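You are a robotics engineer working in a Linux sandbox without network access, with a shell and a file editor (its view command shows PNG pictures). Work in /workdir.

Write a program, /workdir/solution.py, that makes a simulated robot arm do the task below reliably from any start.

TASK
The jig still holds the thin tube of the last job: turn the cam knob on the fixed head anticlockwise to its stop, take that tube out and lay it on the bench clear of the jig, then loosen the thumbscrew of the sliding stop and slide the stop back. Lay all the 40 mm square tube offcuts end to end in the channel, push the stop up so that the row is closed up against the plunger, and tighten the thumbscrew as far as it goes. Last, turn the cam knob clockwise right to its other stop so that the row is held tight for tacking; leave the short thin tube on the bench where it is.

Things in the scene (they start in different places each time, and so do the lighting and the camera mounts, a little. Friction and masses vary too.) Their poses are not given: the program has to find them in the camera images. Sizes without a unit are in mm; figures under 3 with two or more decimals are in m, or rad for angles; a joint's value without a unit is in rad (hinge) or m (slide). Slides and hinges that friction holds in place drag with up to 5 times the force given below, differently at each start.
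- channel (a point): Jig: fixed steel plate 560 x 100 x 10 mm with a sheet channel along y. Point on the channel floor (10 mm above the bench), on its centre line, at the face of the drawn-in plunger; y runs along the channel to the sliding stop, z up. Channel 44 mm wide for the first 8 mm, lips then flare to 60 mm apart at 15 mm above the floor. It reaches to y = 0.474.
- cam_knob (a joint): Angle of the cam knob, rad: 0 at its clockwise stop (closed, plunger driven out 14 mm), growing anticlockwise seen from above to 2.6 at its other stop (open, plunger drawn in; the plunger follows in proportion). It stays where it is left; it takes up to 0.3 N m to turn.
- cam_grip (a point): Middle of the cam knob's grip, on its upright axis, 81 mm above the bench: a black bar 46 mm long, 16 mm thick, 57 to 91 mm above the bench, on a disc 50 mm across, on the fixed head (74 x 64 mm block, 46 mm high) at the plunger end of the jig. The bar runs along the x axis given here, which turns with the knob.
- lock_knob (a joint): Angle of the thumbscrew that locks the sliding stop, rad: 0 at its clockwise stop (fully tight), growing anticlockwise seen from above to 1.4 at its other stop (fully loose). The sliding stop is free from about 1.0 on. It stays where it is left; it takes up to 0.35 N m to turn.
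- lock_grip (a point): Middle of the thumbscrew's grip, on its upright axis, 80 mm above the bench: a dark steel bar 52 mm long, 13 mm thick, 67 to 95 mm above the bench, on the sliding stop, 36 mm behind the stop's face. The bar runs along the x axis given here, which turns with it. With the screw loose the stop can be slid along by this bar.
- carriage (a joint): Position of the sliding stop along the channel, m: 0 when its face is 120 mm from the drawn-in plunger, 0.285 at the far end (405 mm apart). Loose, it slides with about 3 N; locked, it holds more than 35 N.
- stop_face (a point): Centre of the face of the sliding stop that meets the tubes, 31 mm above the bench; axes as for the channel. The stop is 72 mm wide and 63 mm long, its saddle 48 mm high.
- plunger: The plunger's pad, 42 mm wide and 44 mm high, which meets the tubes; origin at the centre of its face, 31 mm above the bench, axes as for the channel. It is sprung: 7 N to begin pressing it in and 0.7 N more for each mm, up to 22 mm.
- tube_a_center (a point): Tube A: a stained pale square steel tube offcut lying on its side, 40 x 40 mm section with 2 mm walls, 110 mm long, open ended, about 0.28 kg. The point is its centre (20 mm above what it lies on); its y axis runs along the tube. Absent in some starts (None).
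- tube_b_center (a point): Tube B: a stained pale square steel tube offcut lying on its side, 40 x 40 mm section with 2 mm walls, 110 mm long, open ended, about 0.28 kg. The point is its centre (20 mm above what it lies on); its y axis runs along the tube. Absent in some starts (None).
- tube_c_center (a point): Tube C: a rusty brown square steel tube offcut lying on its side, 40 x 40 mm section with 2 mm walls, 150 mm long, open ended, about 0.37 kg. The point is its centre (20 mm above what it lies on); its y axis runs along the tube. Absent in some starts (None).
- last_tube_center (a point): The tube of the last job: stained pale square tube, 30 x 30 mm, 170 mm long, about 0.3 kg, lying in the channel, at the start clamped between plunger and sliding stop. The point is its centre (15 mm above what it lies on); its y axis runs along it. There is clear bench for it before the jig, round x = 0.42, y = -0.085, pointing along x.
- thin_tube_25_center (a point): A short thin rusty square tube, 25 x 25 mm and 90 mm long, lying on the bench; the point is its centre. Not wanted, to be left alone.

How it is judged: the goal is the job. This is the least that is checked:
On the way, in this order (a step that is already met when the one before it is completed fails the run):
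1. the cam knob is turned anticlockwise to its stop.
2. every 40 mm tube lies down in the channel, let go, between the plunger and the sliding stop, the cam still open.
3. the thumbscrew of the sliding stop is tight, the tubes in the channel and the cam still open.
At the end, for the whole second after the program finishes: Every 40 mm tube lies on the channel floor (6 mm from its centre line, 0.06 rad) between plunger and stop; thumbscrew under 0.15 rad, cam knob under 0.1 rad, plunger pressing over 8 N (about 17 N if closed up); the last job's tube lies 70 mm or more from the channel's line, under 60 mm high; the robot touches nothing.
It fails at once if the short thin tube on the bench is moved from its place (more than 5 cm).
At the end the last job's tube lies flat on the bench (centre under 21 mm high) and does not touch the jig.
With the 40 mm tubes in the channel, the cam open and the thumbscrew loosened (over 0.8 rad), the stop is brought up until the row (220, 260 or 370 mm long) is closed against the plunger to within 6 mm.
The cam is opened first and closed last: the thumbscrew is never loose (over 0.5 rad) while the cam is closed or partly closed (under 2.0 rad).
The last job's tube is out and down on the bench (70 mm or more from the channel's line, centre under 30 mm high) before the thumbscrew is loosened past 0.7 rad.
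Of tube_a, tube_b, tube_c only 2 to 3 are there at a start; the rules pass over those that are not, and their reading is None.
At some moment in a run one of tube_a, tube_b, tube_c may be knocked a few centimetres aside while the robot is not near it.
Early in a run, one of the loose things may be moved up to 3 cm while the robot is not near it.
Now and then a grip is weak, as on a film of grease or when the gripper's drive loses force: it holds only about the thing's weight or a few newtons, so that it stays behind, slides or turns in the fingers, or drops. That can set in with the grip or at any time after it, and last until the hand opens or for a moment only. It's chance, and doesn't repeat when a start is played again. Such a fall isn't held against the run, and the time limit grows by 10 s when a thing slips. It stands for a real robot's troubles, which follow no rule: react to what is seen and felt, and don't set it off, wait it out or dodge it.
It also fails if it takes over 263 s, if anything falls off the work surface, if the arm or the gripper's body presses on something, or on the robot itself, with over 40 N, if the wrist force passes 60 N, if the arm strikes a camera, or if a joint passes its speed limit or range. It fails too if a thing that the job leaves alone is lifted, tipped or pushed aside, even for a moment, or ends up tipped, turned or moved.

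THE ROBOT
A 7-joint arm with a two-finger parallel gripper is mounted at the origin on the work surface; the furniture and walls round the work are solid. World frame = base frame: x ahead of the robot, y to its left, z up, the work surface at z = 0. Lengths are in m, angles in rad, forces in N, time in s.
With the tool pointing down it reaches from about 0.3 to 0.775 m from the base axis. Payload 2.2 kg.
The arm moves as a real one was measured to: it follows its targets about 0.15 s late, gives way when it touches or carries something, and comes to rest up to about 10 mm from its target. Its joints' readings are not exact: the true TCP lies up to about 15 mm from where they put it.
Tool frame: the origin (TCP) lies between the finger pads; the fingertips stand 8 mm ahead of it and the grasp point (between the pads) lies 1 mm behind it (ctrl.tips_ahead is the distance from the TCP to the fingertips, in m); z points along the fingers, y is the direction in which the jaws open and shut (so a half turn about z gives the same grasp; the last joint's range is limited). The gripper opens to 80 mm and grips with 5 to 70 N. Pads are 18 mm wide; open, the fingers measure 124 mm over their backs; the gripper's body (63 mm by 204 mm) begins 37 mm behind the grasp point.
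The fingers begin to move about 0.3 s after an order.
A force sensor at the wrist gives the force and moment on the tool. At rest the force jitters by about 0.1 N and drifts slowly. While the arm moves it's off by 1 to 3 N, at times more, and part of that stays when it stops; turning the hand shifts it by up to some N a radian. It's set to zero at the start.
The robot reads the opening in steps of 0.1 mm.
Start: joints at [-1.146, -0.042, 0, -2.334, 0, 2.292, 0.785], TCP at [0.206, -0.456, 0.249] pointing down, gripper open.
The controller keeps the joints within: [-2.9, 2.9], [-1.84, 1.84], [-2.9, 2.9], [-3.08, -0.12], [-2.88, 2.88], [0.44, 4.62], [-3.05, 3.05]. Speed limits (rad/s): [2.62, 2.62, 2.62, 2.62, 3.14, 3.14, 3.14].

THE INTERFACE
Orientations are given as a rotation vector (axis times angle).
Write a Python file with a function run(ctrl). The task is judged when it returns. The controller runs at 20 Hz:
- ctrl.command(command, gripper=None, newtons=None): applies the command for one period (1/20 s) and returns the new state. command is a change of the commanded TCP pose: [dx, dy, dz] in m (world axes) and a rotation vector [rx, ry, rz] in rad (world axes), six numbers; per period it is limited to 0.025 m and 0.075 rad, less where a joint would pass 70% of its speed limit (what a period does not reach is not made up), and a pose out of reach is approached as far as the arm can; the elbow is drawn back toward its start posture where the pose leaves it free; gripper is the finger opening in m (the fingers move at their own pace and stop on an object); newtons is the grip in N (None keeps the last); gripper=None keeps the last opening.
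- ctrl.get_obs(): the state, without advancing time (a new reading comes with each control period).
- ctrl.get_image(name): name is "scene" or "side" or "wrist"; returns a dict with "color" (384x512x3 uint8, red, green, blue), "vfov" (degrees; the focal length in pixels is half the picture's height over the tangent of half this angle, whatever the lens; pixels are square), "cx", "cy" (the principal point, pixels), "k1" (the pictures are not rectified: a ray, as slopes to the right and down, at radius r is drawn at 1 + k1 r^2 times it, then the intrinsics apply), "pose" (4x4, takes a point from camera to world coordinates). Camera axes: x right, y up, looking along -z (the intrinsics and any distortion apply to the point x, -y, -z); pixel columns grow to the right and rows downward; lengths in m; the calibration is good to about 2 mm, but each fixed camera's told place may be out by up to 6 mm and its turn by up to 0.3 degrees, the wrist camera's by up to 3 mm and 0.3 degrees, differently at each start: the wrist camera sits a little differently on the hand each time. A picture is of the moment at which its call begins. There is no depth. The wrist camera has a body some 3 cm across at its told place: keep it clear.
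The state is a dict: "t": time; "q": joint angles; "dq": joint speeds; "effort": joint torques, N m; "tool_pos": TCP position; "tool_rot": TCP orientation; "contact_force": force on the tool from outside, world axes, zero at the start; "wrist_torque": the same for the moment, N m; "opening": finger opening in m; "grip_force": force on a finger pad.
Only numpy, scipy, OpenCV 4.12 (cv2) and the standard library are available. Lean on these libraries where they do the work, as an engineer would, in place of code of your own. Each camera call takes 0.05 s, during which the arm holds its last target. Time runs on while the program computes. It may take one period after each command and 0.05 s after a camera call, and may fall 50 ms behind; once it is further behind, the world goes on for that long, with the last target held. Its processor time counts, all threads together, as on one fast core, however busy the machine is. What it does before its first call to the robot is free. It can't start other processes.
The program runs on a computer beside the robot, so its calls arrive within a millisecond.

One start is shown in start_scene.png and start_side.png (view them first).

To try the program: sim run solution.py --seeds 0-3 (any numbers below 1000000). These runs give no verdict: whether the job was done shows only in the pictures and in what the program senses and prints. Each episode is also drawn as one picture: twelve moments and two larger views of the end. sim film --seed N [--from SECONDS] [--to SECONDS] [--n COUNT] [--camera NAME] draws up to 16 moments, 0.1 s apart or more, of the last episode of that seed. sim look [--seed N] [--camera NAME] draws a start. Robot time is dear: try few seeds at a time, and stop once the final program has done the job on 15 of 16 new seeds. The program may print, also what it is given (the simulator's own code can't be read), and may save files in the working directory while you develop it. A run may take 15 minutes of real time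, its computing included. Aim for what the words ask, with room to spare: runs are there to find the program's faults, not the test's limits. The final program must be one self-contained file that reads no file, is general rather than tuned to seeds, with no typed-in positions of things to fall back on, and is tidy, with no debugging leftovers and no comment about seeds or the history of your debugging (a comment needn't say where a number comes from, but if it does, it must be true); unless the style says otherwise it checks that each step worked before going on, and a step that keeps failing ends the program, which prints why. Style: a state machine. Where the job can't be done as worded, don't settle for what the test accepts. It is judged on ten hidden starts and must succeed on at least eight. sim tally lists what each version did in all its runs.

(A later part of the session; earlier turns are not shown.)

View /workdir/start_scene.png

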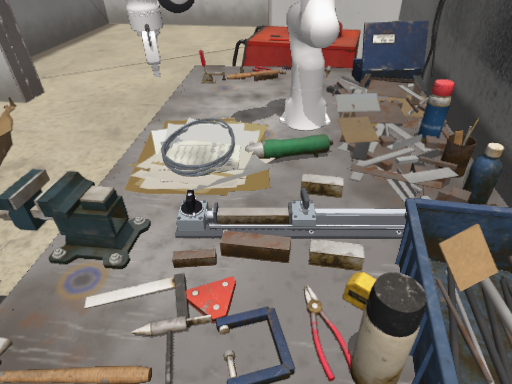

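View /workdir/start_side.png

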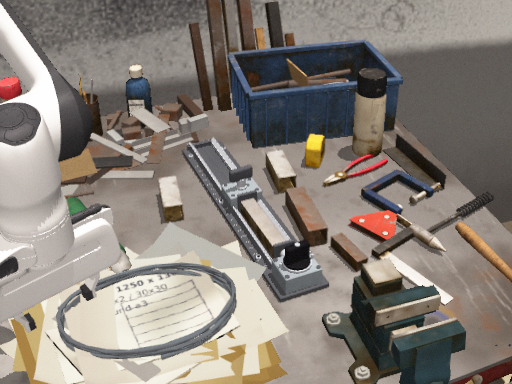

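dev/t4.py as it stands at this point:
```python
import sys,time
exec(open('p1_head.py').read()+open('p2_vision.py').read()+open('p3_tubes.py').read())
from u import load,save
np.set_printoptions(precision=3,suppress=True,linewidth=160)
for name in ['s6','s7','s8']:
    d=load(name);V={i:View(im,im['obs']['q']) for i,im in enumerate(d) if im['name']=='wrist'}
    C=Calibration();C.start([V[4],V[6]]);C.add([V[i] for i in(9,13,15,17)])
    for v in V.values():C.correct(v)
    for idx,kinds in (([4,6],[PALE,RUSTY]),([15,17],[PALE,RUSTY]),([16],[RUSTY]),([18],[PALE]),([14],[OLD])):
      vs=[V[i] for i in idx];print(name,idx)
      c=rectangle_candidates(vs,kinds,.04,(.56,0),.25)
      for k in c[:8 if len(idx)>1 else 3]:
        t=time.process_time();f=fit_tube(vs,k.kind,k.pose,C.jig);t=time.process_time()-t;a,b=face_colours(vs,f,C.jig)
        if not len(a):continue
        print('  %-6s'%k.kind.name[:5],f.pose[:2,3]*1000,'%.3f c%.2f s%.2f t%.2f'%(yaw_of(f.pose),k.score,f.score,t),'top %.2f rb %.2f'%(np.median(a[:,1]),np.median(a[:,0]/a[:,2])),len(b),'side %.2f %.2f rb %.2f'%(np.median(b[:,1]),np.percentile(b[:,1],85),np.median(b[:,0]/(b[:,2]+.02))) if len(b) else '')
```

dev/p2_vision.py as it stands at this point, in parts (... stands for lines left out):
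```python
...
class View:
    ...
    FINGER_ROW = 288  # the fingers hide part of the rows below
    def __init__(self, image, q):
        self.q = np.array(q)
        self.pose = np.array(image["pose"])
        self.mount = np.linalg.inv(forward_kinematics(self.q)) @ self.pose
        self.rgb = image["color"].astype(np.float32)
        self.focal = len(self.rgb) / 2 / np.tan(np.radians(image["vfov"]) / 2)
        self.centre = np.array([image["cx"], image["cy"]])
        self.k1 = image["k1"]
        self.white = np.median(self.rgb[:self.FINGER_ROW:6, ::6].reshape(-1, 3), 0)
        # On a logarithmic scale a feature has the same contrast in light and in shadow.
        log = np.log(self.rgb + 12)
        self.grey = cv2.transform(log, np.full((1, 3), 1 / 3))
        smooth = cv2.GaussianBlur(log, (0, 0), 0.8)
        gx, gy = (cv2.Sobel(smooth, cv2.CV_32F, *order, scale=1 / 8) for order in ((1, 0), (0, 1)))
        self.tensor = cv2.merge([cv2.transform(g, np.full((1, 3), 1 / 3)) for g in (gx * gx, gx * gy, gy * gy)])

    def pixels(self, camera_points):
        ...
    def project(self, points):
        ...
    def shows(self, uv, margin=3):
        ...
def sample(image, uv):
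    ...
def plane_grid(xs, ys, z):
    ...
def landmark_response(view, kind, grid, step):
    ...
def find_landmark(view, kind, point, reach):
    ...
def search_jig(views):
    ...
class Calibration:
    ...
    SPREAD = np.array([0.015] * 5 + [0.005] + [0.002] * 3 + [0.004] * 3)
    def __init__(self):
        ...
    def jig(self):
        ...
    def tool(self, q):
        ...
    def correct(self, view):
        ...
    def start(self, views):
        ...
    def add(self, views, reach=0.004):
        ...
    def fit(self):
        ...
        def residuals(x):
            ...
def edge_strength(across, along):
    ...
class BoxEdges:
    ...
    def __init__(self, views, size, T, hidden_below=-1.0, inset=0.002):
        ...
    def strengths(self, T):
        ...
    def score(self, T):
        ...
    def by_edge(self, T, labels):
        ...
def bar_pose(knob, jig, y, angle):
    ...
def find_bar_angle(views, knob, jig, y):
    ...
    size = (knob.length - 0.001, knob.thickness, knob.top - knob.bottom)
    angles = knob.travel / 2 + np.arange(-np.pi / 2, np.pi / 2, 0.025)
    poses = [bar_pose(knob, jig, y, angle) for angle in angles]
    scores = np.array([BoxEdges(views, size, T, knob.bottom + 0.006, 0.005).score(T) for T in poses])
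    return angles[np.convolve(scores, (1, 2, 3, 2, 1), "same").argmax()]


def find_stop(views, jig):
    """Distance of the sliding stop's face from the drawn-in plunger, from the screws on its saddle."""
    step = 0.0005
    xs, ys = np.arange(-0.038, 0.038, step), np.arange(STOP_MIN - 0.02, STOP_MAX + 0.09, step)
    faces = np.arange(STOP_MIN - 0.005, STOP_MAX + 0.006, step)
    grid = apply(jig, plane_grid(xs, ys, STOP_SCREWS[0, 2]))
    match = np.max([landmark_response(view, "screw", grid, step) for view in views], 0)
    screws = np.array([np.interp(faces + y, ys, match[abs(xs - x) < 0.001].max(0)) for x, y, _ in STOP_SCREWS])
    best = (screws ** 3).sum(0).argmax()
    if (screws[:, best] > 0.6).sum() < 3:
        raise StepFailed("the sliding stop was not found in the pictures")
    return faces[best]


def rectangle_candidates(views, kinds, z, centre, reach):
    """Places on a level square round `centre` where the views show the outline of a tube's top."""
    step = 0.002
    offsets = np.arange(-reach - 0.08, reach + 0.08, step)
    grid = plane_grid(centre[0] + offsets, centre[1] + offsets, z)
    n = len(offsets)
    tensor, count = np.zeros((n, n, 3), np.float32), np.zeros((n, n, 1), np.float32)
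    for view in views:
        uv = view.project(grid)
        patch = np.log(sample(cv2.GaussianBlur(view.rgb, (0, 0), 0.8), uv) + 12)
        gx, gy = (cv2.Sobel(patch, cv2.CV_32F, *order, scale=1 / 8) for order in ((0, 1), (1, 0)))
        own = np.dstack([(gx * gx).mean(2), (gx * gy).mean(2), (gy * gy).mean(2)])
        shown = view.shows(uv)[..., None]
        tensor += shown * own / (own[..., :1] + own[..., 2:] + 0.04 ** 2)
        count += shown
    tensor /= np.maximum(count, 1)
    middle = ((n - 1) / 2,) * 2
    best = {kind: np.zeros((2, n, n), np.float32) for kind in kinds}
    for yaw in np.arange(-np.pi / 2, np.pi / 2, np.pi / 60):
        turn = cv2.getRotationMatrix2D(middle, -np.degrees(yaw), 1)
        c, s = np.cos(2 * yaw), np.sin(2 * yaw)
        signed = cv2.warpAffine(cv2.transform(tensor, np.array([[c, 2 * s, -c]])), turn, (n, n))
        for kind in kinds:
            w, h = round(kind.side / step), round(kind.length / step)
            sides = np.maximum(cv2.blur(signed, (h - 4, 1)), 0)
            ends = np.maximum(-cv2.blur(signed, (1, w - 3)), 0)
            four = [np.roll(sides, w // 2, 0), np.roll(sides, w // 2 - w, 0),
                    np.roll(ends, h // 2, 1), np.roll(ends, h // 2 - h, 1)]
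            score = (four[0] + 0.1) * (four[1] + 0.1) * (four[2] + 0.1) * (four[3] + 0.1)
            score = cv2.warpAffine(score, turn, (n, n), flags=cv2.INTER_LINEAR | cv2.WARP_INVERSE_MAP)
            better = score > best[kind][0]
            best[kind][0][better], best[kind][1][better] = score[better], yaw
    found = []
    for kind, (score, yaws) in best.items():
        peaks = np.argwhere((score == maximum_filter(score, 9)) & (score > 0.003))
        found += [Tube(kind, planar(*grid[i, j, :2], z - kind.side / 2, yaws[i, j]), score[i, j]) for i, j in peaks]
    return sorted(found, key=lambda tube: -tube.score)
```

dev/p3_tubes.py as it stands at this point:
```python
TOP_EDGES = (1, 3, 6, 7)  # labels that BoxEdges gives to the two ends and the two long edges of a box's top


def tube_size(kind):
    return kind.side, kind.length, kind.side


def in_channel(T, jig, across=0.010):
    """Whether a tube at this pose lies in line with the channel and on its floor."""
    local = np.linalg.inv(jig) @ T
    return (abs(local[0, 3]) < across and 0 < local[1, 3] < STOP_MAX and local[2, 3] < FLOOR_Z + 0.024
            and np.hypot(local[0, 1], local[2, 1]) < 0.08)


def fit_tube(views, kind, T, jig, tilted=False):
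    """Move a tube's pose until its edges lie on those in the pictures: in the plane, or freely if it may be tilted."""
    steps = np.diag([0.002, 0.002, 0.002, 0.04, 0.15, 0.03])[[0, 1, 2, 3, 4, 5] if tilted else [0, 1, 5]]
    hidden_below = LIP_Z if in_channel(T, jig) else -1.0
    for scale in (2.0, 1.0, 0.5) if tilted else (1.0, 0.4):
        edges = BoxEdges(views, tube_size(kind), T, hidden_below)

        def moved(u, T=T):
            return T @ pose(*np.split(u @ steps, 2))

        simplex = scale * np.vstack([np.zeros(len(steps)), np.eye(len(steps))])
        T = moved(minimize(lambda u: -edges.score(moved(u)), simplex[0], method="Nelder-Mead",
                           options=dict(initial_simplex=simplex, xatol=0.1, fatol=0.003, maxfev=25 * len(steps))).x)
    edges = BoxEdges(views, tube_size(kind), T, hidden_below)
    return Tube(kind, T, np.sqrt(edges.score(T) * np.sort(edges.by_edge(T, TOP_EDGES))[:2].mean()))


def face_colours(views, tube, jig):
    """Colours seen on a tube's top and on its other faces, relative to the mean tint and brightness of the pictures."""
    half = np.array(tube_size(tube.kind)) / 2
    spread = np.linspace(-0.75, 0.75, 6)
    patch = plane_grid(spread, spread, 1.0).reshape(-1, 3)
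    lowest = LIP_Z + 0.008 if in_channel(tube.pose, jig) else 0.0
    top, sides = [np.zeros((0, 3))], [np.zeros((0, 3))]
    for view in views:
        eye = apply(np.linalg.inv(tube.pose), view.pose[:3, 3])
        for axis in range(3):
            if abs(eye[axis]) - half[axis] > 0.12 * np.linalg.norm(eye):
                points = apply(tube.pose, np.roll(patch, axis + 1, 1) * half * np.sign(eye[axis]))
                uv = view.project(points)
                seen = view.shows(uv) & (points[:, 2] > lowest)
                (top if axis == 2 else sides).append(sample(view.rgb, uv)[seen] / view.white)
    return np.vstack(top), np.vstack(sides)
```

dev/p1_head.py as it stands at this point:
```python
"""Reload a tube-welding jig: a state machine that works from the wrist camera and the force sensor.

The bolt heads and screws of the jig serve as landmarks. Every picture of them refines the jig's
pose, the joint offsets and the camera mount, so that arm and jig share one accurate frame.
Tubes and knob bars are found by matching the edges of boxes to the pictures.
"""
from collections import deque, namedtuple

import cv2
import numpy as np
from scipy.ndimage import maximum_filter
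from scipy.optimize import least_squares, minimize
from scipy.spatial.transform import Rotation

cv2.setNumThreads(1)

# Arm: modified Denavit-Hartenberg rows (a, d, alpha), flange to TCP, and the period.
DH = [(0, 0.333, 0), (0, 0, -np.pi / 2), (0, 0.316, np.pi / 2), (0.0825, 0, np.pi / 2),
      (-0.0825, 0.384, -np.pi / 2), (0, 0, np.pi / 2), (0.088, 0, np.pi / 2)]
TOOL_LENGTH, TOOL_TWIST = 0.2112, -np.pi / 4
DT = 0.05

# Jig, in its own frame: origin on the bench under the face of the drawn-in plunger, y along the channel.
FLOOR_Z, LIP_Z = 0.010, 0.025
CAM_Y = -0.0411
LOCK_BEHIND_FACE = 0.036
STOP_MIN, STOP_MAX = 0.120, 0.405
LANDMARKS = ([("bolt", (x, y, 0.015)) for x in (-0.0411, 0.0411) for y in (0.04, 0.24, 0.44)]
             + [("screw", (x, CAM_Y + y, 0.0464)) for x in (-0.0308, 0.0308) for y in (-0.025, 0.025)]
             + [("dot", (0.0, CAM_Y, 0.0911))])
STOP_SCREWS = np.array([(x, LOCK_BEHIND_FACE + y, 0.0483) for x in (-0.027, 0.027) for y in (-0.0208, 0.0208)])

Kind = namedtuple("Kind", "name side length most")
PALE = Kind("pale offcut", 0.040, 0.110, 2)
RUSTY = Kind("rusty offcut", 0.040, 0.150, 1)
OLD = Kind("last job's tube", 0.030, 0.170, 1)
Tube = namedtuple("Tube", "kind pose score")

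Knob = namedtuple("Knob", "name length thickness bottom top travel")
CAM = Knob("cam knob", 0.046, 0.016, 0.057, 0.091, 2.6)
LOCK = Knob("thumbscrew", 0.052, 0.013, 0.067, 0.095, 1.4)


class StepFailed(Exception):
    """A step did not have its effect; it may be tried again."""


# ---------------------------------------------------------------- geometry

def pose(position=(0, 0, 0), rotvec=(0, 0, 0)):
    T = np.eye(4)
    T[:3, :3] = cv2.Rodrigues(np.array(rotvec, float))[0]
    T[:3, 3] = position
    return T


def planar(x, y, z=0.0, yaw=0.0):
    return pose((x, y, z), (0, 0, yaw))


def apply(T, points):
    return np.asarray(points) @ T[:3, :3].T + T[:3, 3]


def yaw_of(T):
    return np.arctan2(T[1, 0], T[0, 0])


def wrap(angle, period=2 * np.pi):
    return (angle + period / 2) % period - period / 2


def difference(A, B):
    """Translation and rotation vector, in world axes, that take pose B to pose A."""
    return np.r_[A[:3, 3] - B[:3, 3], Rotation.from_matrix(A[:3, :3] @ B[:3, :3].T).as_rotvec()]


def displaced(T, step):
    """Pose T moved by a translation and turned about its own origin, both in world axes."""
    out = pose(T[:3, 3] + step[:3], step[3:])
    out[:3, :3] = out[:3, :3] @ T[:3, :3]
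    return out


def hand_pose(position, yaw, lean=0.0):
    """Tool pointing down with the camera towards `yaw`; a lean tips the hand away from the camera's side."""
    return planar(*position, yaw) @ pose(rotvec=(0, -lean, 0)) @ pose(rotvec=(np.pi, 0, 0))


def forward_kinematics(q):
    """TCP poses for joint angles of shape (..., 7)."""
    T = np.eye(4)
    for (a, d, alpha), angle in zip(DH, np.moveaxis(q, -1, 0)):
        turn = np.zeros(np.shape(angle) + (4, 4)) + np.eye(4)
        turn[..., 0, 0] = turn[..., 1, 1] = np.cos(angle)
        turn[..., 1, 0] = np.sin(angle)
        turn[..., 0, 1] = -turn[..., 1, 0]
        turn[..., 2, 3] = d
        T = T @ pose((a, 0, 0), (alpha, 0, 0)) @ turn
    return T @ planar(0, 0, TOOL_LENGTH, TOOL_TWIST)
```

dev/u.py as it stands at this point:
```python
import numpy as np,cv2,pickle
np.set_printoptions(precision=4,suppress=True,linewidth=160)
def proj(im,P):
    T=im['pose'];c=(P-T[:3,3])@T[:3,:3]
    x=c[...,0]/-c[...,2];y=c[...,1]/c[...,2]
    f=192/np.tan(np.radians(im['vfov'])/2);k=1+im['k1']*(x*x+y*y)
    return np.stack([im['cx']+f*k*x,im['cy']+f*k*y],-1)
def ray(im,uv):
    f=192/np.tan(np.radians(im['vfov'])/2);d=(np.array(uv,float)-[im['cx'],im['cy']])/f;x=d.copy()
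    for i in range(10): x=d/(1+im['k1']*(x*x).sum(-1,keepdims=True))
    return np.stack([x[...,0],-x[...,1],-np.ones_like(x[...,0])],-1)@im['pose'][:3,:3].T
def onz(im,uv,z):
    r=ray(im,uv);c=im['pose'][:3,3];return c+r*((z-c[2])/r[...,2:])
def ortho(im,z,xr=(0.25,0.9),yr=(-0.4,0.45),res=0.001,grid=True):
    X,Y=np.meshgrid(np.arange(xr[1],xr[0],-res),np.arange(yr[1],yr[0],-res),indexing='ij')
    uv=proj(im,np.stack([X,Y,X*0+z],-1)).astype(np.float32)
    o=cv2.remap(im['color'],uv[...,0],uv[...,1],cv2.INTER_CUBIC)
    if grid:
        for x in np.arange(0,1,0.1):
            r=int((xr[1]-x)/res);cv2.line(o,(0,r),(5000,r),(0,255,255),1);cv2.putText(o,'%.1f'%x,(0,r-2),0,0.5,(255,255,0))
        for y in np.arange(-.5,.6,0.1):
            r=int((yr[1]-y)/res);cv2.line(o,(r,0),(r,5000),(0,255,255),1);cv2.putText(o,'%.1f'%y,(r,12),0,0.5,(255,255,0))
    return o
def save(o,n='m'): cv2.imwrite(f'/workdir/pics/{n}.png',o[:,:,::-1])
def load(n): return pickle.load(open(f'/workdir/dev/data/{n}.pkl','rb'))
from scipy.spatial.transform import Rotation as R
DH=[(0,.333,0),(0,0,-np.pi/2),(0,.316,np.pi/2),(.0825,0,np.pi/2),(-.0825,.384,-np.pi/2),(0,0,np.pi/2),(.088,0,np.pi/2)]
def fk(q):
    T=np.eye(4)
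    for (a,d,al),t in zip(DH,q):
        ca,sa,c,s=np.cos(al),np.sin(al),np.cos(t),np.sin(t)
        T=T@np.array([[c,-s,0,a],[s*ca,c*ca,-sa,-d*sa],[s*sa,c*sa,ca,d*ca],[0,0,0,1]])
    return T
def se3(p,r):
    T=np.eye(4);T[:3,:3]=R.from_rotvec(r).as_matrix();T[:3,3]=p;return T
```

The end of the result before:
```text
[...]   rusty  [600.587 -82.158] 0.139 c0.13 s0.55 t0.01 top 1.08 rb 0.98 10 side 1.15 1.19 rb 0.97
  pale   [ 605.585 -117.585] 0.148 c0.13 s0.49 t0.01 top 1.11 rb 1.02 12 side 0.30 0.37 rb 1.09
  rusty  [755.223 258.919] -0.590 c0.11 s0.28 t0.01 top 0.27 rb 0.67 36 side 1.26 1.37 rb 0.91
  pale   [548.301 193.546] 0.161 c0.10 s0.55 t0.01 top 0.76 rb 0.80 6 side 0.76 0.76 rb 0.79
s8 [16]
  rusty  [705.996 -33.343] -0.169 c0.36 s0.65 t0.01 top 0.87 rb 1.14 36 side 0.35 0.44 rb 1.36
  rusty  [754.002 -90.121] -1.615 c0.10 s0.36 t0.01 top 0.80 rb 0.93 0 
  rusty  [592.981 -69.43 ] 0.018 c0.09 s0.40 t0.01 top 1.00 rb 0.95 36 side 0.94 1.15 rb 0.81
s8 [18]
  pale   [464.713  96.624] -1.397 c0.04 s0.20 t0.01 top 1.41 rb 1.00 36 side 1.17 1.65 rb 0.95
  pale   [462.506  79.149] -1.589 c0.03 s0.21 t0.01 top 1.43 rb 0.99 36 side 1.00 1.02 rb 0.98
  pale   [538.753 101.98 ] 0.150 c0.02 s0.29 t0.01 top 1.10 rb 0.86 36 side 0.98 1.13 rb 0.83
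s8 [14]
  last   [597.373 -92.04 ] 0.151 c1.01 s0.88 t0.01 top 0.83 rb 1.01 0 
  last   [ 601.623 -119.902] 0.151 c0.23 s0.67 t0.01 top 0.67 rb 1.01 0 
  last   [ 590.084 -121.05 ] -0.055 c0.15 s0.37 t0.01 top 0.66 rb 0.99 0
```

```bash
cd /workdir/dev; python3 - <<'E'
s=open('p2_vision.py').read()
s=s.replace("        self.white = np.median(self.rgb[:self.FINGER_ROW:6, ::6].reshape(-1, 3), 0)\n","")
a=s.index("def find_stop");b=s.index("def rectangle_candidates")
s=s[:a]+'''def find_stop(views, jig, low=STOP_MIN - 0.005, high=STOP_MAX + 0.008, least=3):
    """Distance of the sliding stop's face from the drawn-in plunger, from the screws on its saddle."""
    step = 0.0005
    xs, ys, faces = np.arange(-0.038, 0.038, step), np.arange(low, high + 0.07, step), np.arange(low, high, step)
    grid = apply(jig, plane_grid(xs, ys, STOP_SCREWS[0, 2]))
    match = np.max([landmark_response(view, "screw", grid, step) for view in views], 0)
    screws = np.array([np.interp(faces + y, ys, match[abs(xs - x) < 0.0015].max(0)) for x, y, _ in STOP_SCREWS])
    best = (screws ** 3).sum(0).argmax()
    if (screws[:, best] > 0.6).sum() < least:
        raise StepFailed("the sliding stop was not found in the pictures")
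    return faces[best]


'''+s[b:]
open('p2_vision.py','w').write(s)
s=open('p3_tubes.py').read()
s=s.replace(", relative to the mean tint and brightness of the pictures","").replace(" / view.white","")
s+='''def warmth(colours):
    return np.median((colours[:, 0] + 4) / (colours[:, 2] + 4))


def floor_warmth(views, jig, face):
    """Red to blue ratio of the empty channel behind the stop: the reference for the tint of the light."""
    points = apply(jig, plane_grid(np.linspace(-0.01, 0.01, 3), np.arange(face + 0.10, 0.45, 0.004), FLOOR_Z))
    return warmth(np.vstack([sample(v.rgb, v.project(points))[v.shows(v.project(points))] for v in views]))


def looks_like_tube(views, tube, jig, tint):
    """Whether the top has the colour of this kind of tube, and the sides and open ends are dark brown."""
    top, sides = face_colours(views, tube, jig)
    low, high = (1.27, 2.2) if tube.kind is RUSTY else (1.05, 1.36)
    if len(top) < 12 or not low < warmth(top) / tint < high:
        return False
    if len(sides) < 20 or in_channel(tube.pose, jig):
        return True
    return warmth(sides) / tint > 1.35 and np.percentile(sides[:, 1], 70) < 0.7 * np.percentile(top[:, 1], 70)


def overlap(a, b):
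    """Whether two tubes would share a good part of their footprints."""
    boxes = [(tuple(1000 * t.pose[:2, 3]), (1000 * t.kind.side, 1000 * t.kind.length), np.degrees(tube_yaw(t)))
             for t in (a, b)]
    _, corners = cv2.rotatedRectangleIntersection(*boxes)
    return corners is not None and cv2.contourArea(cv2.convexHull(corners)) > 700


def tube_yaw(tube):
    """Heading of the level line across a tube; 0 for a tube along the world's y axis."""
    return wrap(np.arctan2(tube.pose[1, 1], tube.pose[0, 1]) - np.pi / 2, np.pi)


def distinct(tubes, known=()):
    """The best-scoring tubes that neither overlap nor outnumber their kind, apart from the known ones."""
    kept = list(known)
    for tube in sorted(tubes, key=lambda t: -t.score):
        if sum(t.kind is tube.kind for t in kept) < tube.kind.most and not any(overlap(tube, t) for t in kept):
            kept.append(tube)
    return kept[len(known):]


def find_flat_tubes(views, kinds, jig, tint, centre, reach, known=()):
    """Tubes of these kinds (all of one section) that lie flat on the bench or in the channel."""
    found = []
    for base in (0.0, FLOOR_Z):
        fits = 0
        for rough in rectangle_candidates(views, kinds, base + kinds[0].side, centre, reach)[:60]:
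            aside = abs(apply(np.linalg.inv(jig), rough.pose[:3, 3])[0])
            plausible = in_channel(rough.pose, jig) if base else aside > 0.062
            if plausible and fits < 10 and looks_like_tube(views, rough, jig, tint):
                fits += 1
                tube = fit_tube(views, rough.kind, rough.pose, jig)
                if tube.score > 0.47 and looks_like_tube(views, tube, jig, tint):
                    found.append(tube)
    return distinct(found, known)


def find_fallen_tubes(views, kinds, jig, tint, centre, reach, known=()):
    """Tubes that lie on or against something, at any height and tilt."""
    found = []
    for base in (0.008, 0.022, 0.040):
        rough = [tube for tube in rectangle_candidates(views, kinds, base + kinds[0].side, centre, reach)[:60]
                 if not any(overlap(tube, t) for t in known)]
        for start in [tube for tube in rough if looks_like_tube(views, tube, jig, tint)][:4]:
            for roll in (-0.45, 0.0, 0.45):
                half = planar(0, 0, start.kind.side / 2)
                T = start.pose @ half @ pose(rotvec=(0, roll, 0)) @ np.linalg.inv(half)
                tube = fit_tube(views, start.kind, T, jig, tilted=True)
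                if tube.score > 0.5 and looks_like_tube(views, tube, jig, tint):
                    found.append(tube)
    return distinct(found, known)


'''
open('p3_tubes.py','w').write(s)
E
cat > p4_arm.py <<'E'
# ---------------------------------------------------------------- arm

NONE, ALL = np.zeros(6), np.ones(6)
ATTITUDE = np.array([0, 0, 0, 1, 1, 1.0])
TILT = np.array([0, 0, 0, 1, 1, 0.0])


class Arm:
    """Moves the calibrated TCP. A hand posture is (x, y, z, yaw, lean), with the yaw not wrapped."""

    LAG = 3  # periods by which the arm follows its targets

    def __init__(self, ctrl, calibration):
        self.ctrl, self.calibration = ctrl, calibration
        self.obs = ctrl.get_obs()
        self.commanded = pose(self.obs["tool_pos"], self.obs["tool_rot"])
        self.posture = np.r_[self.commanded[:3, 3], yaw_of(self.commanded), 0.0]
        self.goals = deque([self.commanded] * (self.LAG + 1), self.LAG + 1)
        self.trim = np.zeros(6)  # added to the goal, against friction and sag or to give way to a force
        self.force_zero, self.torque_zero = np.zeros(3), np.zeros(3)
        self.tool = self.commanded
        self.jaws, self.newtons = 0.08, 40

    @property
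    def force(self):
        return self.obs["contact_force"] - self.force_zero

    @property
    def torque(self):
        return self.obs["wrist_torque"] - self.torque_zero

    @property
    def opening(self):
        return self.obs["opening"]

    def tare(self):
        self.force_zero, self.torque_zero = np.array(self.obs["contact_force"]), np.array(self.obs["wrist_torque"])

    def step(self, posture=None, servo=ALL, give=None):
        """One period. `servo` weights the pose errors that are integrated away; `give` (3x3) selects
        the directions in which the hand yields to forces."""
        if posture is not None:
            self.posture = np.array(posture, float)
        goal = hand_pose(self.posture[:3], *self.posture[3:])
        self.goals.append(goal)
        self.tool = self.calibration.tool(self.obs["q"])
        travel = difference(goal, self.goals[0]) / np.repeat((0.002, 0.015), 3)
        self.trim += servo * 0.16 * difference(self.goals[0], self.tool) / (1 + travel ** 2)
        if give is not None:
            push = give @ self.force
            self.trim[:3] += np.clip(6e-5 * (push - np.clip(push, -3, 3)), -0.001, 0.001)
        self.trim = np.clip(self.trim, -np.repeat((0.03, 0.08), 3), np.repeat((0.03, 0.08), 3))
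        misreading = difference(pose(self.obs["tool_pos"], self.obs["tool_rot"]), self.tool)
        change = difference(displaced(goal, self.trim + misreading), self.commanded)
        change /= max(1, np.linalg.norm(change[:3]) / 0.024, np.linalg.norm(change[3:]) / 0.072)
        self.commanded = displaced(self.commanded, change)
        self.obs = self.ctrl.command(change, gripper=self.jaws, newtons=self.newtons)
        self.tool = self.calibration.tool(self.obs["q"])

    def move(self, posture, speed=0.28, until=None, **how):
        """Go smoothly to a posture, at no more than `speed`. Returns False if `until` stopped the move."""
        start = self.posture
        span = np.array(posture) - start
        distance = np.linalg.norm(span[:3])
        seconds = np.pi / 2 * max(distance / speed, np.linalg.norm(span[3:]) / 1.3, np.sqrt(distance / 0.7), 0.15)
        for phase in np.linspace(0, np.pi, int(seconds / DT) + 2)[1:]:
            self.step(start + span * (1 - np.cos(phase)) / 2, **how)
            if until and until():
                return False
        return True

    def wait(self, seconds, **how):
        for _ in range(round(seconds / DT)):
            self.step(**how)

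    def settle(self, tolerance=0.001, seconds=1.5):
        for n in range(round(seconds / DT)):
            self.step()
            error = difference(self.goals[-1], self.tool)
            if n >= self.LAG and np.linalg.norm(error[:3]) < tolerance and np.linalg.norm(error[3:]) < 15 * tolerance:
                return

    def bumped(self):
        return np.linalg.norm(self.force) > 14

    def back_off(self):
        """Drop whatever part of the last move the arm could not follow."""
        self.posture = np.r_[self.tool[:3, 3], self.posture[3:]]
        self.goals.extend([hand_pose(self.posture[:3], *self.posture[3:])] * (self.LAG + 1))

    def go(self, posture, speed=0.28, until=None):
        """A move through free space; fails on a collision."""
        done = self.move(posture, speed, lambda: self.bumped() or bool(until and until()))
        if not done and self.bumped():
            self.back_off()
            raise StepFailed("the hand ran into something")
        return done

    def rise(self, z):
        if self.posture[2] < z:
            self.move(np.r_[self.posture[:2], z, self.posture[3:]], 0.2)

    def travel(self, posture):
        """Reach a posture from above, clear of everything on the bench."""
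        self.rise(CLEAR_Z)
        self.go(np.r_[posture[:2], max(posture[2], CLEAR_Z), posture[3:]])
        if posture[2] < CLEAR_Z:
            self.go(posture, 0.2)

    def grip(self, newtons, **how):
        """Close the jaws until they stand still; returns the opening."""
        self.jaws, self.newtons = 0.0, newtons
        recent = deque(maxlen=3)
        for n in range(50):
            self.step(**how)
            recent.append(self.opening)
            if n > 10 and np.ptp(recent) < 0.00025:
                break
        return self.opening

    def release(self, opening):
        self.jaws = opening
        for _ in range(40):
            self.step(servo=NONE)
            if self.opening > opening - 0.003:
                break

    def look(self, posture=None):
        """A picture from rest, taken into the calibration once the jig is known."""
        if posture is not None:
            self.travel(np.array(posture, float))
        for n in range(16):
            self.step(servo=NONE)
            if n >= self.LAG and np.abs(self.obs["dq"]).max() < 0.012:
                break
        q = self.ctrl.get_obs()["q"]
        view = View(self.ctrl.get_image("wrist"), q)
        if self.calibration.sightings:
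            self.calibration.add([view])
        return view


E
cat > p5_job.py <<'E'
# ---------------------------------------------------------------- the job

class Job:
    """Each state does one step, checks it and returns the next state."""

    ATTEMPTS = 5

    def __init__(self, ctrl):
        self.calibration = Calibration()
        self.arm = Arm(ctrl, self.calibration)
        self.tips_ahead = ctrl.tips_ahead
        self.tint = None
        self.face = None  # where the stop's face was last seen
        self.old = None  # the last job's tube, as last seen
        self.offcuts = []  # the kinds of all 40 mm tubes seen so far
        self.bar_angle = {}

    def run(self):
        state, failures = self.locate, 0
        while state:
            try:
                state, failures = state(), 0
            except StepFailed as failure:
                failures += 1
                self.report(f"{state.__name__}: {failure}")
                self.withdraw()
                if failures == self.ATTEMPTS:
                    self.report(f"giving up: {state.__name__} failed {failures} times running")
                    return
        self.report("done")

    def report(self, text):
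        print(f"{self.arm.obs['t']:6.1f} s  {text}")

    def withdraw(self):
        self.arm.release(min(self.arm.opening + 0.025, 0.08))
        self.arm.rise(CLEAR_Z)
        self.arm.tare()

    @property
    def jig(self):
        return self.calibration.jig

    @property
    def row(self):
        return sum(kind.length for kind in self.offcuts)

    def at_jig(self, x, y, z, yaw, lean=0.0):
        """A hand posture given in the jig's frame."""
        return np.r_[apply(self.jig, (x, y, z)), yaw_of(self.jig) + yaw, lean]

    def in_jig(self, T):
        return apply(np.linalg.inv(self.jig), T[:3, 3])

    # ------------------------------------------------------------ states

    def locate(self):
        """Find the jig, the stop and the tubes, and calibrate the arm on the jig."""
        self.calibration.sightings = []
        views = [self.arm.look(posture) for posture in FIRST_LOOKS]
        self.calibration.start(views)
        self.face = find_stop(views, self.jig)
        self.tint = floor_warmth(views, self.jig, self.face)
        self.old = self.find_old(views, apply(self.jig, (0, self.face / 2, 0)), 0.04)
        self.count(self.find_offcuts(views))
        self.report(f"jig at {self.jig[:2, 3].round(3)}, turned {yaw_of(self.jig):.3f}; "
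                    f"offcuts: {[kind.name for kind in self.offcuts]}")
        return self.open_cam

    def open_cam(self):
        self.work_cam(CAM.travel)
        return self.remove_old_tube

    def remove_old_tube(self):
        """Lay the last job's tube on the bench, from wherever it is."""
        tube = self.look_closely(self.old) or self.search_old()
        if not self.laid_aside(tube):
            hold = self.pick(tube)
            self.lay_on_bench(hold, self.old_tube_place())
            view = self.arm.look(self.at_jig(0.0, self.face, 0.25, 0.0))
            tube = self.find_old([view], self.old_tube_place(), 0.03)
            if not self.laid_aside(tube):
                raise StepFailed("the last job's tube does not lie flat and clear of the jig")
        self.old = tube
        self.report("the last job's tube is on the bench")
        return self.open_stop

    def open_stop(self):
        """Loosen the thumbscrew and slide the stop back far enough for the row."""
        room = min(self.row + 0.050, STOP_MAX - 0.005)
        self.grip_thumbscrew()
        self.turn(LOCK, self.face, LOOSE)
        self.slide(room)
        self.let_go(LOCK)
        self.see_stop(LOOSE)
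        if self.face < room - 0.005:
            raise StepFailed(f"the stop stands at {self.face:.3f}, short of {room:.3f}")
        self.report(f"the stop is back at {self.face:.3f}")
        return self.load

    def load(self):
        """Look at all offcuts and lay the next one in the channel."""
        tubes = self.survey()
        if self.face < self.row + 0.020:
            return self.open_stop
        tube, y = self.plan_row(tubes)
        if tube is None:
            self.report("all offcuts lie in the channel")
            return self.close_up
        seen = self.look_closely(tube)
        if seen is None:
            raise StepFailed(f"the {tube.kind.name} is no longer where it was seen")
        self.lay_in_channel(self.pick(seen), y)
        self.report(f"laid a {tube.kind.name} at {y:.3f}")
        return self.load

    def close_up(self):
        """Push the row up against the plunger and tighten the thumbscrew."""
        self.grip_thumbscrew()
        self.turn(LOCK, self.face, LOOSE)
        self.slide(self.row - 0.002)
        self.turn(LOCK, self.face, 0.0, to_stop=True)
        self.let_go(LOCK)
        angle = self.see_stop(0.0)
        if abs(angle) > 0.3:
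            raise StepFailed(f"the thumbscrew is seen at {angle:.2f} rad")
        if not -0.007 < self.face - self.row < 0.002:
            raise StepFailed(f"the stop stands at {self.face:.3f} for a row of {self.row:.3f}")
        self.report(f"row of {self.row:.3f} closed up, stop locked at {self.face:.4f}")
        return self.close_cam

    def close_cam(self):
        self.work_cam(0.0)
        return None

    # ------------------------------------------------------------ knobs

    def knob_posture(self, knob, face, angle, above=0.0):
        """The hand on a knob's bar. On the thumbscrew it leans and holds off centre, which keeps
        its body away from what stands beyond the far end of the jig."""
        if knob is CAM:
            return self.at_jig(0, CAM_Y, 0.081 + above, angle)
        off = 0.006
        return self.at_jig(-off * np.cos(angle), face + LOCK_BEHIND_FACE - off * np.sin(angle),
                           0.085 + above, angle, 0.5)

    def see_cam(self, expected):
        posture = self.knob_posture(CAM, None, expected, 0.11)
        posture[:2] -= 0.04 * np.array([np.cos(posture[3]), np.sin(posture[3])])
        angle = find_bar_angle([self.arm.look(posture)], CAM, self.jig, CAM_Y)
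        self.bar_angle[CAM] = float(np.clip(angle, 0, CAM.travel))
        return angle

    def see_stop(self, expected):
        """Measure the stop's place and the thumbscrew's angle from above."""
        views = [self.arm.look(self.knob_posture(LOCK, self.face, expected, 0.11))]
        try:
            self.face = find_stop(views, self.jig)
        except StepFailed:
            views += [self.arm.look(self.at_jig(0.02, y, 0.30, 0.0)) for y in (0.25, 0.38)]
            self.face = find_stop(views, self.jig)
        angle = find_bar_angle(views, LOCK, self.jig, self.face + LOCK_BEHIND_FACE)
        self.bar_angle[LOCK] = float(np.clip(angle, 0, LOCK.travel))
        return angle

    def work_cam(self, target):
        self.arm.jaws = KNOB_OPENING
        self.see_cam(self.bar_angle.get(CAM, 0.0))
        self.grip_bar(CAM)
        self.turn(CAM, None, target, to_stop=True)
        self.let_go(CAM)
        angle = self.see_cam(target)
        if abs(angle - target) > 0.3:
            raise StepFailed(f"the cam knob is seen at {angle:.2f} rad")
        self.bar_angle[CAM] = target

    def grip_thumbscrew(self):
        self.arm.jaws = KNOB_OPENING
        self.see_stop(self.bar_angle.get(LOCK, 0.0))
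        self.grip_bar(LOCK)

    def grip_bar(self, knob):
        arm, angle = self.arm, self.bar_angle[knob]
        arm.travel(self.knob_posture(knob, self.face, angle, 0.035))
        arm.settle(0.002)
        arm.tare()
        arm.go(self.knob_posture(knob, self.face, angle), 0.08)
        arm.settle()
        arm.tare()
        arm.grip(70, servo=NONE, give=np.eye(3))
        self.check_bar(knob)

    def check_bar(self, knob):
        if abs(self.arm.opening - knob.thickness) > 0.003:
            raise StepFailed(f"the {knob.name} is not square in the fingers (opening {self.arm.opening:.4f})")

    def let_go(self, knob):
        self.arm.release(KNOB_OPENING)

    def felt_angle(self, knob):
        """Angle of the held bar, from the heading of the jaws."""
        across = self.arm.tool[:3, 1]
        return knob.travel / 2 + wrap(np.arctan2(across[0], -across[1]) - yaw_of(self.jig) - knob.travel / 2)

    def knob_torque(self, knob, face):
        """Moment on the hand about the knob's axis."""
        axis = apply(self.jig, (0, CAM_Y if knob is CAM else face + LOCK_BEHIND_FACE, 0))
        sensor = apply(self.arm.tool, (0, 0, -SENSOR_BEHIND_TCP))
        return (self.arm.torque + np.cross(sensor - axis, self.arm.force))[2]

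    def turn(self, knob, face, target, to_stop=False):
        """Turn the held knob to an angle, or on until it is felt to stand against its stop there."""
        arm, angle = self.arm, self.bar_angle[knob]
        sense = np.sign(target - knob.travel / 2) if to_stop else np.sign(target - angle)
        speed, resisted = 0.0, 0

        def step():
            arm.step(self.knob_posture(knob, face, angle), servo=TILT * 0.3, give=np.eye(3))
            self.bar_angle[knob] = float(np.clip(self.felt_angle(knob), 0, knob.travel))

        while resisted < 2:
            left = sense * (target - self.felt_angle(knob))
            if left < 0.02 and not to_stop:
                break
            if sense * (angle - target) > 0.35:
                raise StepFailed(f"the {knob.name} did not follow the hand")
            speed = min(speed + 0.1, 0.9 if knob is CAM else 0.6, max(0.15, 2.0 * sense * (target - angle)))
            angle += sense * speed * DT
            step()
            self.check_bar(knob)
            if np.linalg.norm(arm.force) > 40:
                raise StepFailed(f"too much force on the {knob.name}")
            resisted = resisted + 1 if -sense * self.knob_torque(knob, face) > STOP_TORQUE else 0
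        reached = self.felt_angle(knob)
        for _ in range(12):
            if -sense * self.knob_torque(knob, face) > 0.3:
                angle -= sense * 0.006
            step()
        self.report(f"{knob.name} turned to {reached:.3f} rad")
        if abs(reached - target) > 0.1:
            raise StepFailed(f"the {knob.name} stuck at {reached:.2f} rad")
        self.bar_angle[knob] = angle

    def slide(self, target):
        """Slide the stop by its bar, giving way sideways."""
        arm, angle = self.arm, self.bar_angle[LOCK]
        along = self.jig[:3, 1]
        how = dict(servo=TILT * 0.3, give=np.eye(3) - np.outer(along, along))
        start, first = arm.tool[:3, 3] @ along, self.face
        sense, commanded, speed = np.sign(target - first), first, 0.0
        while sense * (target - self.face) > 0.0005:
            speed = min(speed + 0.01, 0.09, max(0.008, 1.6 * sense * (target - self.face)))
            commanded += sense * speed * DT
            arm.step(self.knob_posture(LOCK, commanded, angle), **how)
            self.face = first + arm.tool[:3, 3] @ along - start
            self.check_bar(LOCK)
            if np.linalg.norm(arm.force) > 42 or sense * (commanded - target) > 0.03:
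                break
        arm.trim[:3] += (commanded - self.face) * along
        arm.posture = self.knob_posture(LOCK, self.face, angle)
        arm.wait(0.4, servo=NONE, give=np.eye(3))
        self.report(f"stop slid to {self.face:.4f}")

    # ------------------------------------------------------------ finding tubes

    def find_old(self, views, centre, reach):
        found = find_flat_tubes(views, [OLD], self.jig, self.tint, centre, reach)
        if not found:
            raise StepFailed("the last job's tube is not where it should be")
        return found[0]

    def find_offcuts(self, views):
        centre = apply(self.jig, (0, 0.24, 0))
        return find_flat_tubes(views, [PALE, RUSTY], self.jig, self.tint, centre, 0.23, [self.old])

    def count(self, tubes):
        """Add newly seen offcuts to the inventory; returns the kinds of those that are known but not among them."""
        missing = list(self.offcuts)
        for tube in tubes:
            if tube.kind in missing:
                missing.remove(tube.kind)
            else:
                self.offcuts.append(tube.kind)
        return missing

    def overview(self):
        looks = [self.at_jig(0.08, 0.10, 0.33, ACROSS), self.at_jig(-0.03, 0.25, 0.33, ACROSS)]
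        looks.sort(key=lambda posture: np.linalg.norm(posture[:2] - self.arm.posture[:2]))
        return [self.arm.look(posture) for posture in looks]

    def search_old(self):
        views = self.overview()
        where = (views, [OLD], self.jig, self.tint, apply(self.jig, (-0.08, 0.14, 0)), 0.2)
        found = find_flat_tubes(*where) or find_fallen_tubes(*where)
        if not found:
            raise StepFailed("the last job's tube was not found")
        self.old = found[0]
        return self.old

    def survey(self):
        """All offcuts as they lie now."""
        views = self.overview()
        tubes = self.find_offcuts(views)
        missing = self.count(tubes)
        if missing or len(tubes) < 2:
            views.append(self.arm.look(self.at_jig(0.05, 0.2, 0.36, 0.0)))
            tubes = self.find_offcuts(views)
            missing = self.count(tubes)
        if missing:
            tubes += find_fallen_tubes(views, list(set(missing)), self.jig, self.tint,
                                       apply(self.jig, (0, 0.22, 0)), 0.2, tubes + [self.old])
        if self.count(tubes) or len(tubes) < 2:
            raise StepFailed(f"only {len(tubes)} offcuts were found")
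        return tubes

    def look_closely(self, tube):
        """The tube measured afresh from above; None if it is not found near its place."""
        if is_tilted(tube, self.jig):
            return tube
        posture = self.grasp_posture(tube)
        posture[2] = 0.21
        posture[:2] += 0.015 * np.array([np.cos(posture[3]), np.sin(posture[3])])
        view = self.arm.look(posture)
        found = find_flat_tubes([view], [tube.kind], self.jig, self.tint, tube.pose[:2, 3], 0.04)
        found = [t for t in found if np.linalg.norm(t.pose[:2, 3] - tube.pose[:2, 3]) < 0.07]
        return min(found, key=lambda t: np.linalg.norm(t.pose[:2, 3] - tube.pose[:2, 3]), default=None)

    # ------------------------------------------------------------ planning

    def old_tube_place(self):
        """The clear bench before the jig, far enough from the plate."""
        end = apply(np.linalg.inv(self.jig), (CLEAR_BENCH[0] + OLD.length / 2, CLEAR_BENCH[1], 0))
        return np.array([CLEAR_BENCH[0] - max(end[0] + PLATE_HALF_WIDTH + 0.018, 0), CLEAR_BENCH[1], 0.0])

    def laid_aside(self, tube):
        ends = apply(np.linalg.inv(self.jig) @ tube.pose, [(0, s * tube.kind.length / 2, 0) for s in (-1, 1)])
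        flank = tube.kind.side / 2 * abs(np.cos(tube_yaw(tube) - yaw_of(self.jig)))
        return not is_tilted(tube, self.jig) and ends[:, 0].max() + flank < -PLATE_HALF_WIDTH - 0.006

    def plan_row(self, tubes):
        """The next tube to lay and the place for its centre along the channel; (None, None) when all are in."""
        inside = sorted((t for t in tubes if in_channel(t.pose, self.jig, 0.005) and not is_tilted(t, self.jig)),
                        key=lambda t: self.in_jig(t.pose)[1])
        outside = sorted((t for t in tubes if not any(t is other for other in inside)),
                         key=lambda t: (abs(self.in_jig(t.pose)[0]) > 0.07, self.in_jig(t.pose)[1]))
        if not outside:
            return None, None
        end, to_come = 0.0, [t.kind.length for t in tubes]
        for tube in inside + outside:
            gap = min((self.face - end - sum(to_come)) / (len(to_come) + 1), 0.012)
            to_come.remove(tube.kind.length)
            far_end = self.in_jig(tube.pose)[1] + tube.kind.length / 2
            if tube is outside[0] or self.face - far_end < sum(to_come) + 0.0045 * (len(to_come) + 1):
                return tube, end + gap + tube.kind.length / 2
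            end = far_end

    def grasp_posture(self, tube):
        """Jaws across the tube at its middle, the camera towards the plunger end if the wrist allows it."""
        centre, axis = tube.pose[:3, 3], tube.pose[:3, 1]
        yaw = tube_yaw(tube) + ACROSS
        if np.pi / 4 + np.arctan2(centre[1], centre[0]) - yaw > 2.97:
            yaw += np.pi
        tips = centre[2] + tube.kind.side / 2 - 0.018
        if abs(self.in_jig(tube.pose)[0]) < 0.085:
            tips = max(tips, LIP_Z + 0.003)
        lean = np.arctan2(axis[2], axis[:2] @ (np.cos(yaw), np.sin(yaw)))
        return np.r_[centre[:2], tips + self.tips_ahead, yaw, wrap(lean, np.pi)]

    # ------------------------------------------------------------ moving tubes

    def pick(self, tube):
        """Grip a tube and lift it."""
        arm, posture = self.arm, self.grasp_posture(tube)
        tilted = is_tilted(tube, self.jig)
        arm.jaws = tube.kind.side + (0.036 if tilted else 0.022)
        arm.travel(posture + (0, 0, 0.065, 0, 0))
        if not tilted:
            again = fit_tube([arm.look()], tube.kind, tube.pose, self.jig)
            if again.score < 0.3:
                raise StepFailed(f"the {tube.kind.name} has moved")
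        arm.tare()
        arm.go(posture + (0, 0, 0.022, 0, 0), 0.15)
        arm.settle(0.002)
        arm.go(posture, 0.06)
        arm.settle()
        arm.tare()
        opening = arm.grip(TUBE_GRIP, servo=NONE, give=np.eye(3))
        if not tube.kind.side - 0.003 < opening < 1.5 * tube.kind.side:
            raise StepFailed(f"the {tube.kind.name} is not in the fingers (opening {opening:.4f})")
        offset = apply(np.linalg.inv(arm.tool), tube.pose[:3, 3])
        hold = Hold(tube.kind, offset[0], offset[2], posture)
        lifted = np.r_[posture[:2], max(self.carry_height(hold), posture[2] + 0.02), posture[3:]]
        if tube.kind is OLD and in_channel(tube.pose, self.jig):
            lifted[:3] -= 0.005 * self.jig[:3, 1]
        self.carry(hold, lifted, 0.12)
        return hold

    def carry_height(self, hold):
        return CARRY_CLEARANCE + hold.kind.side / 2 + hold.below

    def lost(self, hold):
        return self.arm.opening < hold.kind.side - 0.004

    def carry(self, hold, posture, speed=0.22):
        if not self.arm.go(posture, speed, lambda: self.lost(hold)):
            raise StepFailed(f"the {hold.kind.name} slipped out of the fingers")

    def holding_at(self, hold, centre, yaw):
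        """Hand posture that puts the middle of the held tube's underside at a point."""
        return np.r_[centre[:2] - hold.along * np.array([np.cos(yaw), np.sin(yaw)]),
                     centre[2] + hold.kind.side / 2 + hold.below, yaw, 0.0]

    def lower(self, hold, posture):
        """Lower the held tube until it rests on something; returns how far above the posture that is."""
        arm = self.arm
        arm.settle(0.0015)
        arm.tare()
        sideways = dict(servo=ATTITUDE, give=np.diag([1.0, 1.0, 0.0]))

        def resting():
            return arm.force[2] > 7 or self.lost(hold)

        if arm.move(posture + (0, 0, 0.018, 0, 0), 0.07, resting):
            arm.settle(0.001, 0.6)
            for z in np.arange(arm.posture[2], posture[2] - 0.012, -0.001):
                arm.step(np.r_[posture[:2], z, posture[3:]], **sideways)
                if resting():
                    break
        if self.lost(hold):
            raise StepFailed(f"the {hold.kind.name} slipped out of the fingers")
        arm.back_off()
        return arm.tool[2, 3] - posture[2]

    def lay_on_bench(self, hold, place, yaw=0.0):
        posture = self.holding_at(hold, place, yaw)
        self.carry(hold, np.r_[posture[:2], self.arm.posture[2], posture[3:]])
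        self.lower(hold, posture)
        self.arm.release(self.arm.opening + 0.018)

    def lay_in_channel(self, hold, y):
        arm, half = self.arm, hold.kind.length / 2
        yaw = arm.posture[3] + wrap(yaw_of(self.jig) + ACROSS - arm.posture[3], np.pi)
        x0, y0, _ = self.in_jig(arm.tool)
        entry = np.clip(max(y0, y), half + 0.004, max(self.face - half - 0.006, y))
        route = [(x0, entry)] if abs(x0) > 0.04 and y0 > entry + 0.01 else []
        route += [(0, entry)] if entry > y + 0.01 else []
        for x, along in route + [(0, y)]:
            self.carry(hold, self.holding_at(hold, apply(self.jig, (x, along, CARRY_CLEARANCE)), yaw))
        height = self.lower(hold, self.holding_at(hold, apply(self.jig, (0, y, FLOOR_Z)), yaw))
        self.report(f"touched down {height:.4f} above the floor, opening {arm.opening:.4f}")
        arm.release(arm.opening + 0.018)


def run(ctrl):
    Job(ctrl).run()
E
python3 - <<'E'
s=open('p1_head.py').read()
s=s.replace("CAM_Y = -0.0411","PLATE_HALF_WIDTH = 0.050\nCAM_Y = -0.0411")
s=s.replace('''

class StepFailed''','''
# A gripped tube: its centre lies `along` towards the camera from the TCP and `below` it.
Hold = namedtuple("Hold", "kind along below picked_at")

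ACROSS = -np.pi / 2  # hand yaw with the jaws across the channel and the camera towards the plunger end
FIRST_LOOKS = [(0.58, -0.16, 0.33, ACROSS, 0), (0.60, 0.04, 0.33, -1.2, 0), (0.63, 0.05, 0.34, 0, 0),
               (0.60, -0.13, 0.32, 0, 0)]
CLEAR_BENCH = (0.42, -0.085)  # the free place for the last job's tube that the task names
CLEAR_Z = 0.15  # TCP height from which the empty hand may move about
CARRY_CLEARANCE = 0.062  # height of a carried tube's underside
KNOB_OPENING = 0.045
TUBE_GRIP = 60
LOOSE = 1.27
STOP_TORQUE = 0.8
SENSOR_BEHIND_TCP = 0.0


class StepFailed''')
open('p1_head.py','w').write(s)
s=open('p3_tubes.py').read()
s=s.replace('''def fit_tube''','''def is_tilted(tube, jig):
    """Whether a tube lies other than flat on the bench or on the channel's floor."""
    base = tube.pose[2, 3] - tube.kind.side / 2 - (FLOOR_Z if in_channel(tube.pose, jig) else 0)
    return abs(base) > 0.004 or np.abs(tube.pose[2, :2]).max() > 0.08


def fit_tube''')
open('p3_tubes.py','w').write(s)
E
cat > wrap.py <<'E'


_run = run
class _Rec:
    def __init__(s,c): s.c=c;s.tips_ahead=c.tips_ahead;s.log=[];s.ims=[];s.job=None;s.hook=None
    def get_obs(s): return s.c.get_obs()
    def command(s,cmd,gripper=None,newtons=None):
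        if s.hook: gripper,newtons=s.hook(s,gripper,newtons)
        o=s.c.command(cmd,gripper=gripper,newtons=newtons);a=s.job.arm
        s.log.append(dict(o,posture=a.posture.copy(),trim=a.trim.copy(),f0=a.force_zero,m0=a.torque_zero,x=s.job.calibration.x.copy(),jaws=gripper));return o
    def get_image(s,n):
        o=s.c.get_obs();im=s.c.get_image(n);s.ims.append(dict(im,obs=o,name=n,x=s.job.calibration.x.copy()));return im
def run(ctrl):
    import pickle,traceback,time
    r=_Rec(ctrl);r.job=Job(r);r.hook=globals().get('_hook')
    try: r.job.run()
    except Exception: print(traceback.format_exc())
    n='r%05d'%(int(r.ims[0]['color'][100].sum())%100000);print('saved',n)
    pickle.dump(dict(log=r.log,ims=r.ims,x=r.job.calibration.x,tint=r.job.tint),open(f'/workdir/dev/data/{n}.pkl','wb'))
E
cat > build.sh <<'E'
cd /workdir/dev; cat p1_head.py p2_vision.py p3_tubes.py p4_arm.py p5_job.py > ../solution.py; cat ../solution.py wrap.py $1 > devrun.py
E
sh build.sh; cd ..; time sim run dev/devrun.py --seeds 6
```

```text
seed 6: ran (208.6 s, 5.05 s of it while the program computed)
  peaks (forces smoothed over 0.04 s; joint_speed as a share of its limit): {'wrist_N': 22.41, 'joint_speed': 0.72}
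  printed:
       9.3 s  jig at [ 0.603 -0.232], turned 0.088; offcuts: ['pale offcut', 'pale offcut', 'rusty offcut']
      21.8 s  cam knob turned to 2.602 rad
      44.0 s  remove_old_tube: the last job's tube is not where it should be
      50.1 s  remove_old_tube: the last job's tube was not found
      56.6 s  the last job's tube is on the bench
      72.3 s  thumbscrew turned to 1.253 rad
      76.6 s  stop slid to 0.3998
      79.0 s  the stop is back at 0.401
      96.2 s  touched down -0.0003 above the floor, opening 0.0397
      96.7 s  laid a rusty offcut at 0.083
     114.8 s  touched down -0.0005 above the floor, opening 0.0397
     115.3 s  laid a pale offcut at 0.220
     132.0 s  touched down 0.0002 above the floor, opening 0.0397
     132.5 s  laid a pale offcut at 0.338
     136.7 s  all offcuts lie in the channel
     148.5 s  thumbscrew turned to 1.285 rad
     152.3 s  stop slid to 0.3699
     153.3 s  thumbscrew turned to 1.270 rad
     153.3 s  close_up: the thumbscrew stuck at 1.27 rad
     162.1 s  thumbscrew turned to 1.253 rad
     166.6 s  stop slid to 0.3684
     167.7 s  thumbscrew turned to 1.245 rad
     167.7 s  close_up: the thumbscrew stuck at 1.25 rad
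     176.5 s  thumbscrew turned to 1.252 rad
     179.4 s  stop slid to 0.3685
     180.4 s  thumbscrew turned to 1.237 rad
     180.4 s  close_up: the thumbscrew stuck at 1.24 rad
     189.4 s  thumbscrew turned to 1.250 rad
     192.2 s  stop slid to 0.3685
     193.2 s  thumbscrew turned to 1.242 rad
     193.2 s  close_up: the thumbscrew stuck at 1.24 rad
     202.1 s  thumbscrew turned to 1.252 rad
     205.0 s  stop slid to 0.3685
     206.0 s  thumbscrew turned to 1.249 rad
     206.0 s  close_up: the thumbscrew stuck at 1.25 rad
     207.2 s  giving up: close_up failed 5 times running
    saved r68774
seed 6 drawn, picture: /workdir/pics/film_5_6.png
1 run

real	1m47.200s
user	0m0.026s
sys	0m0.000s
```

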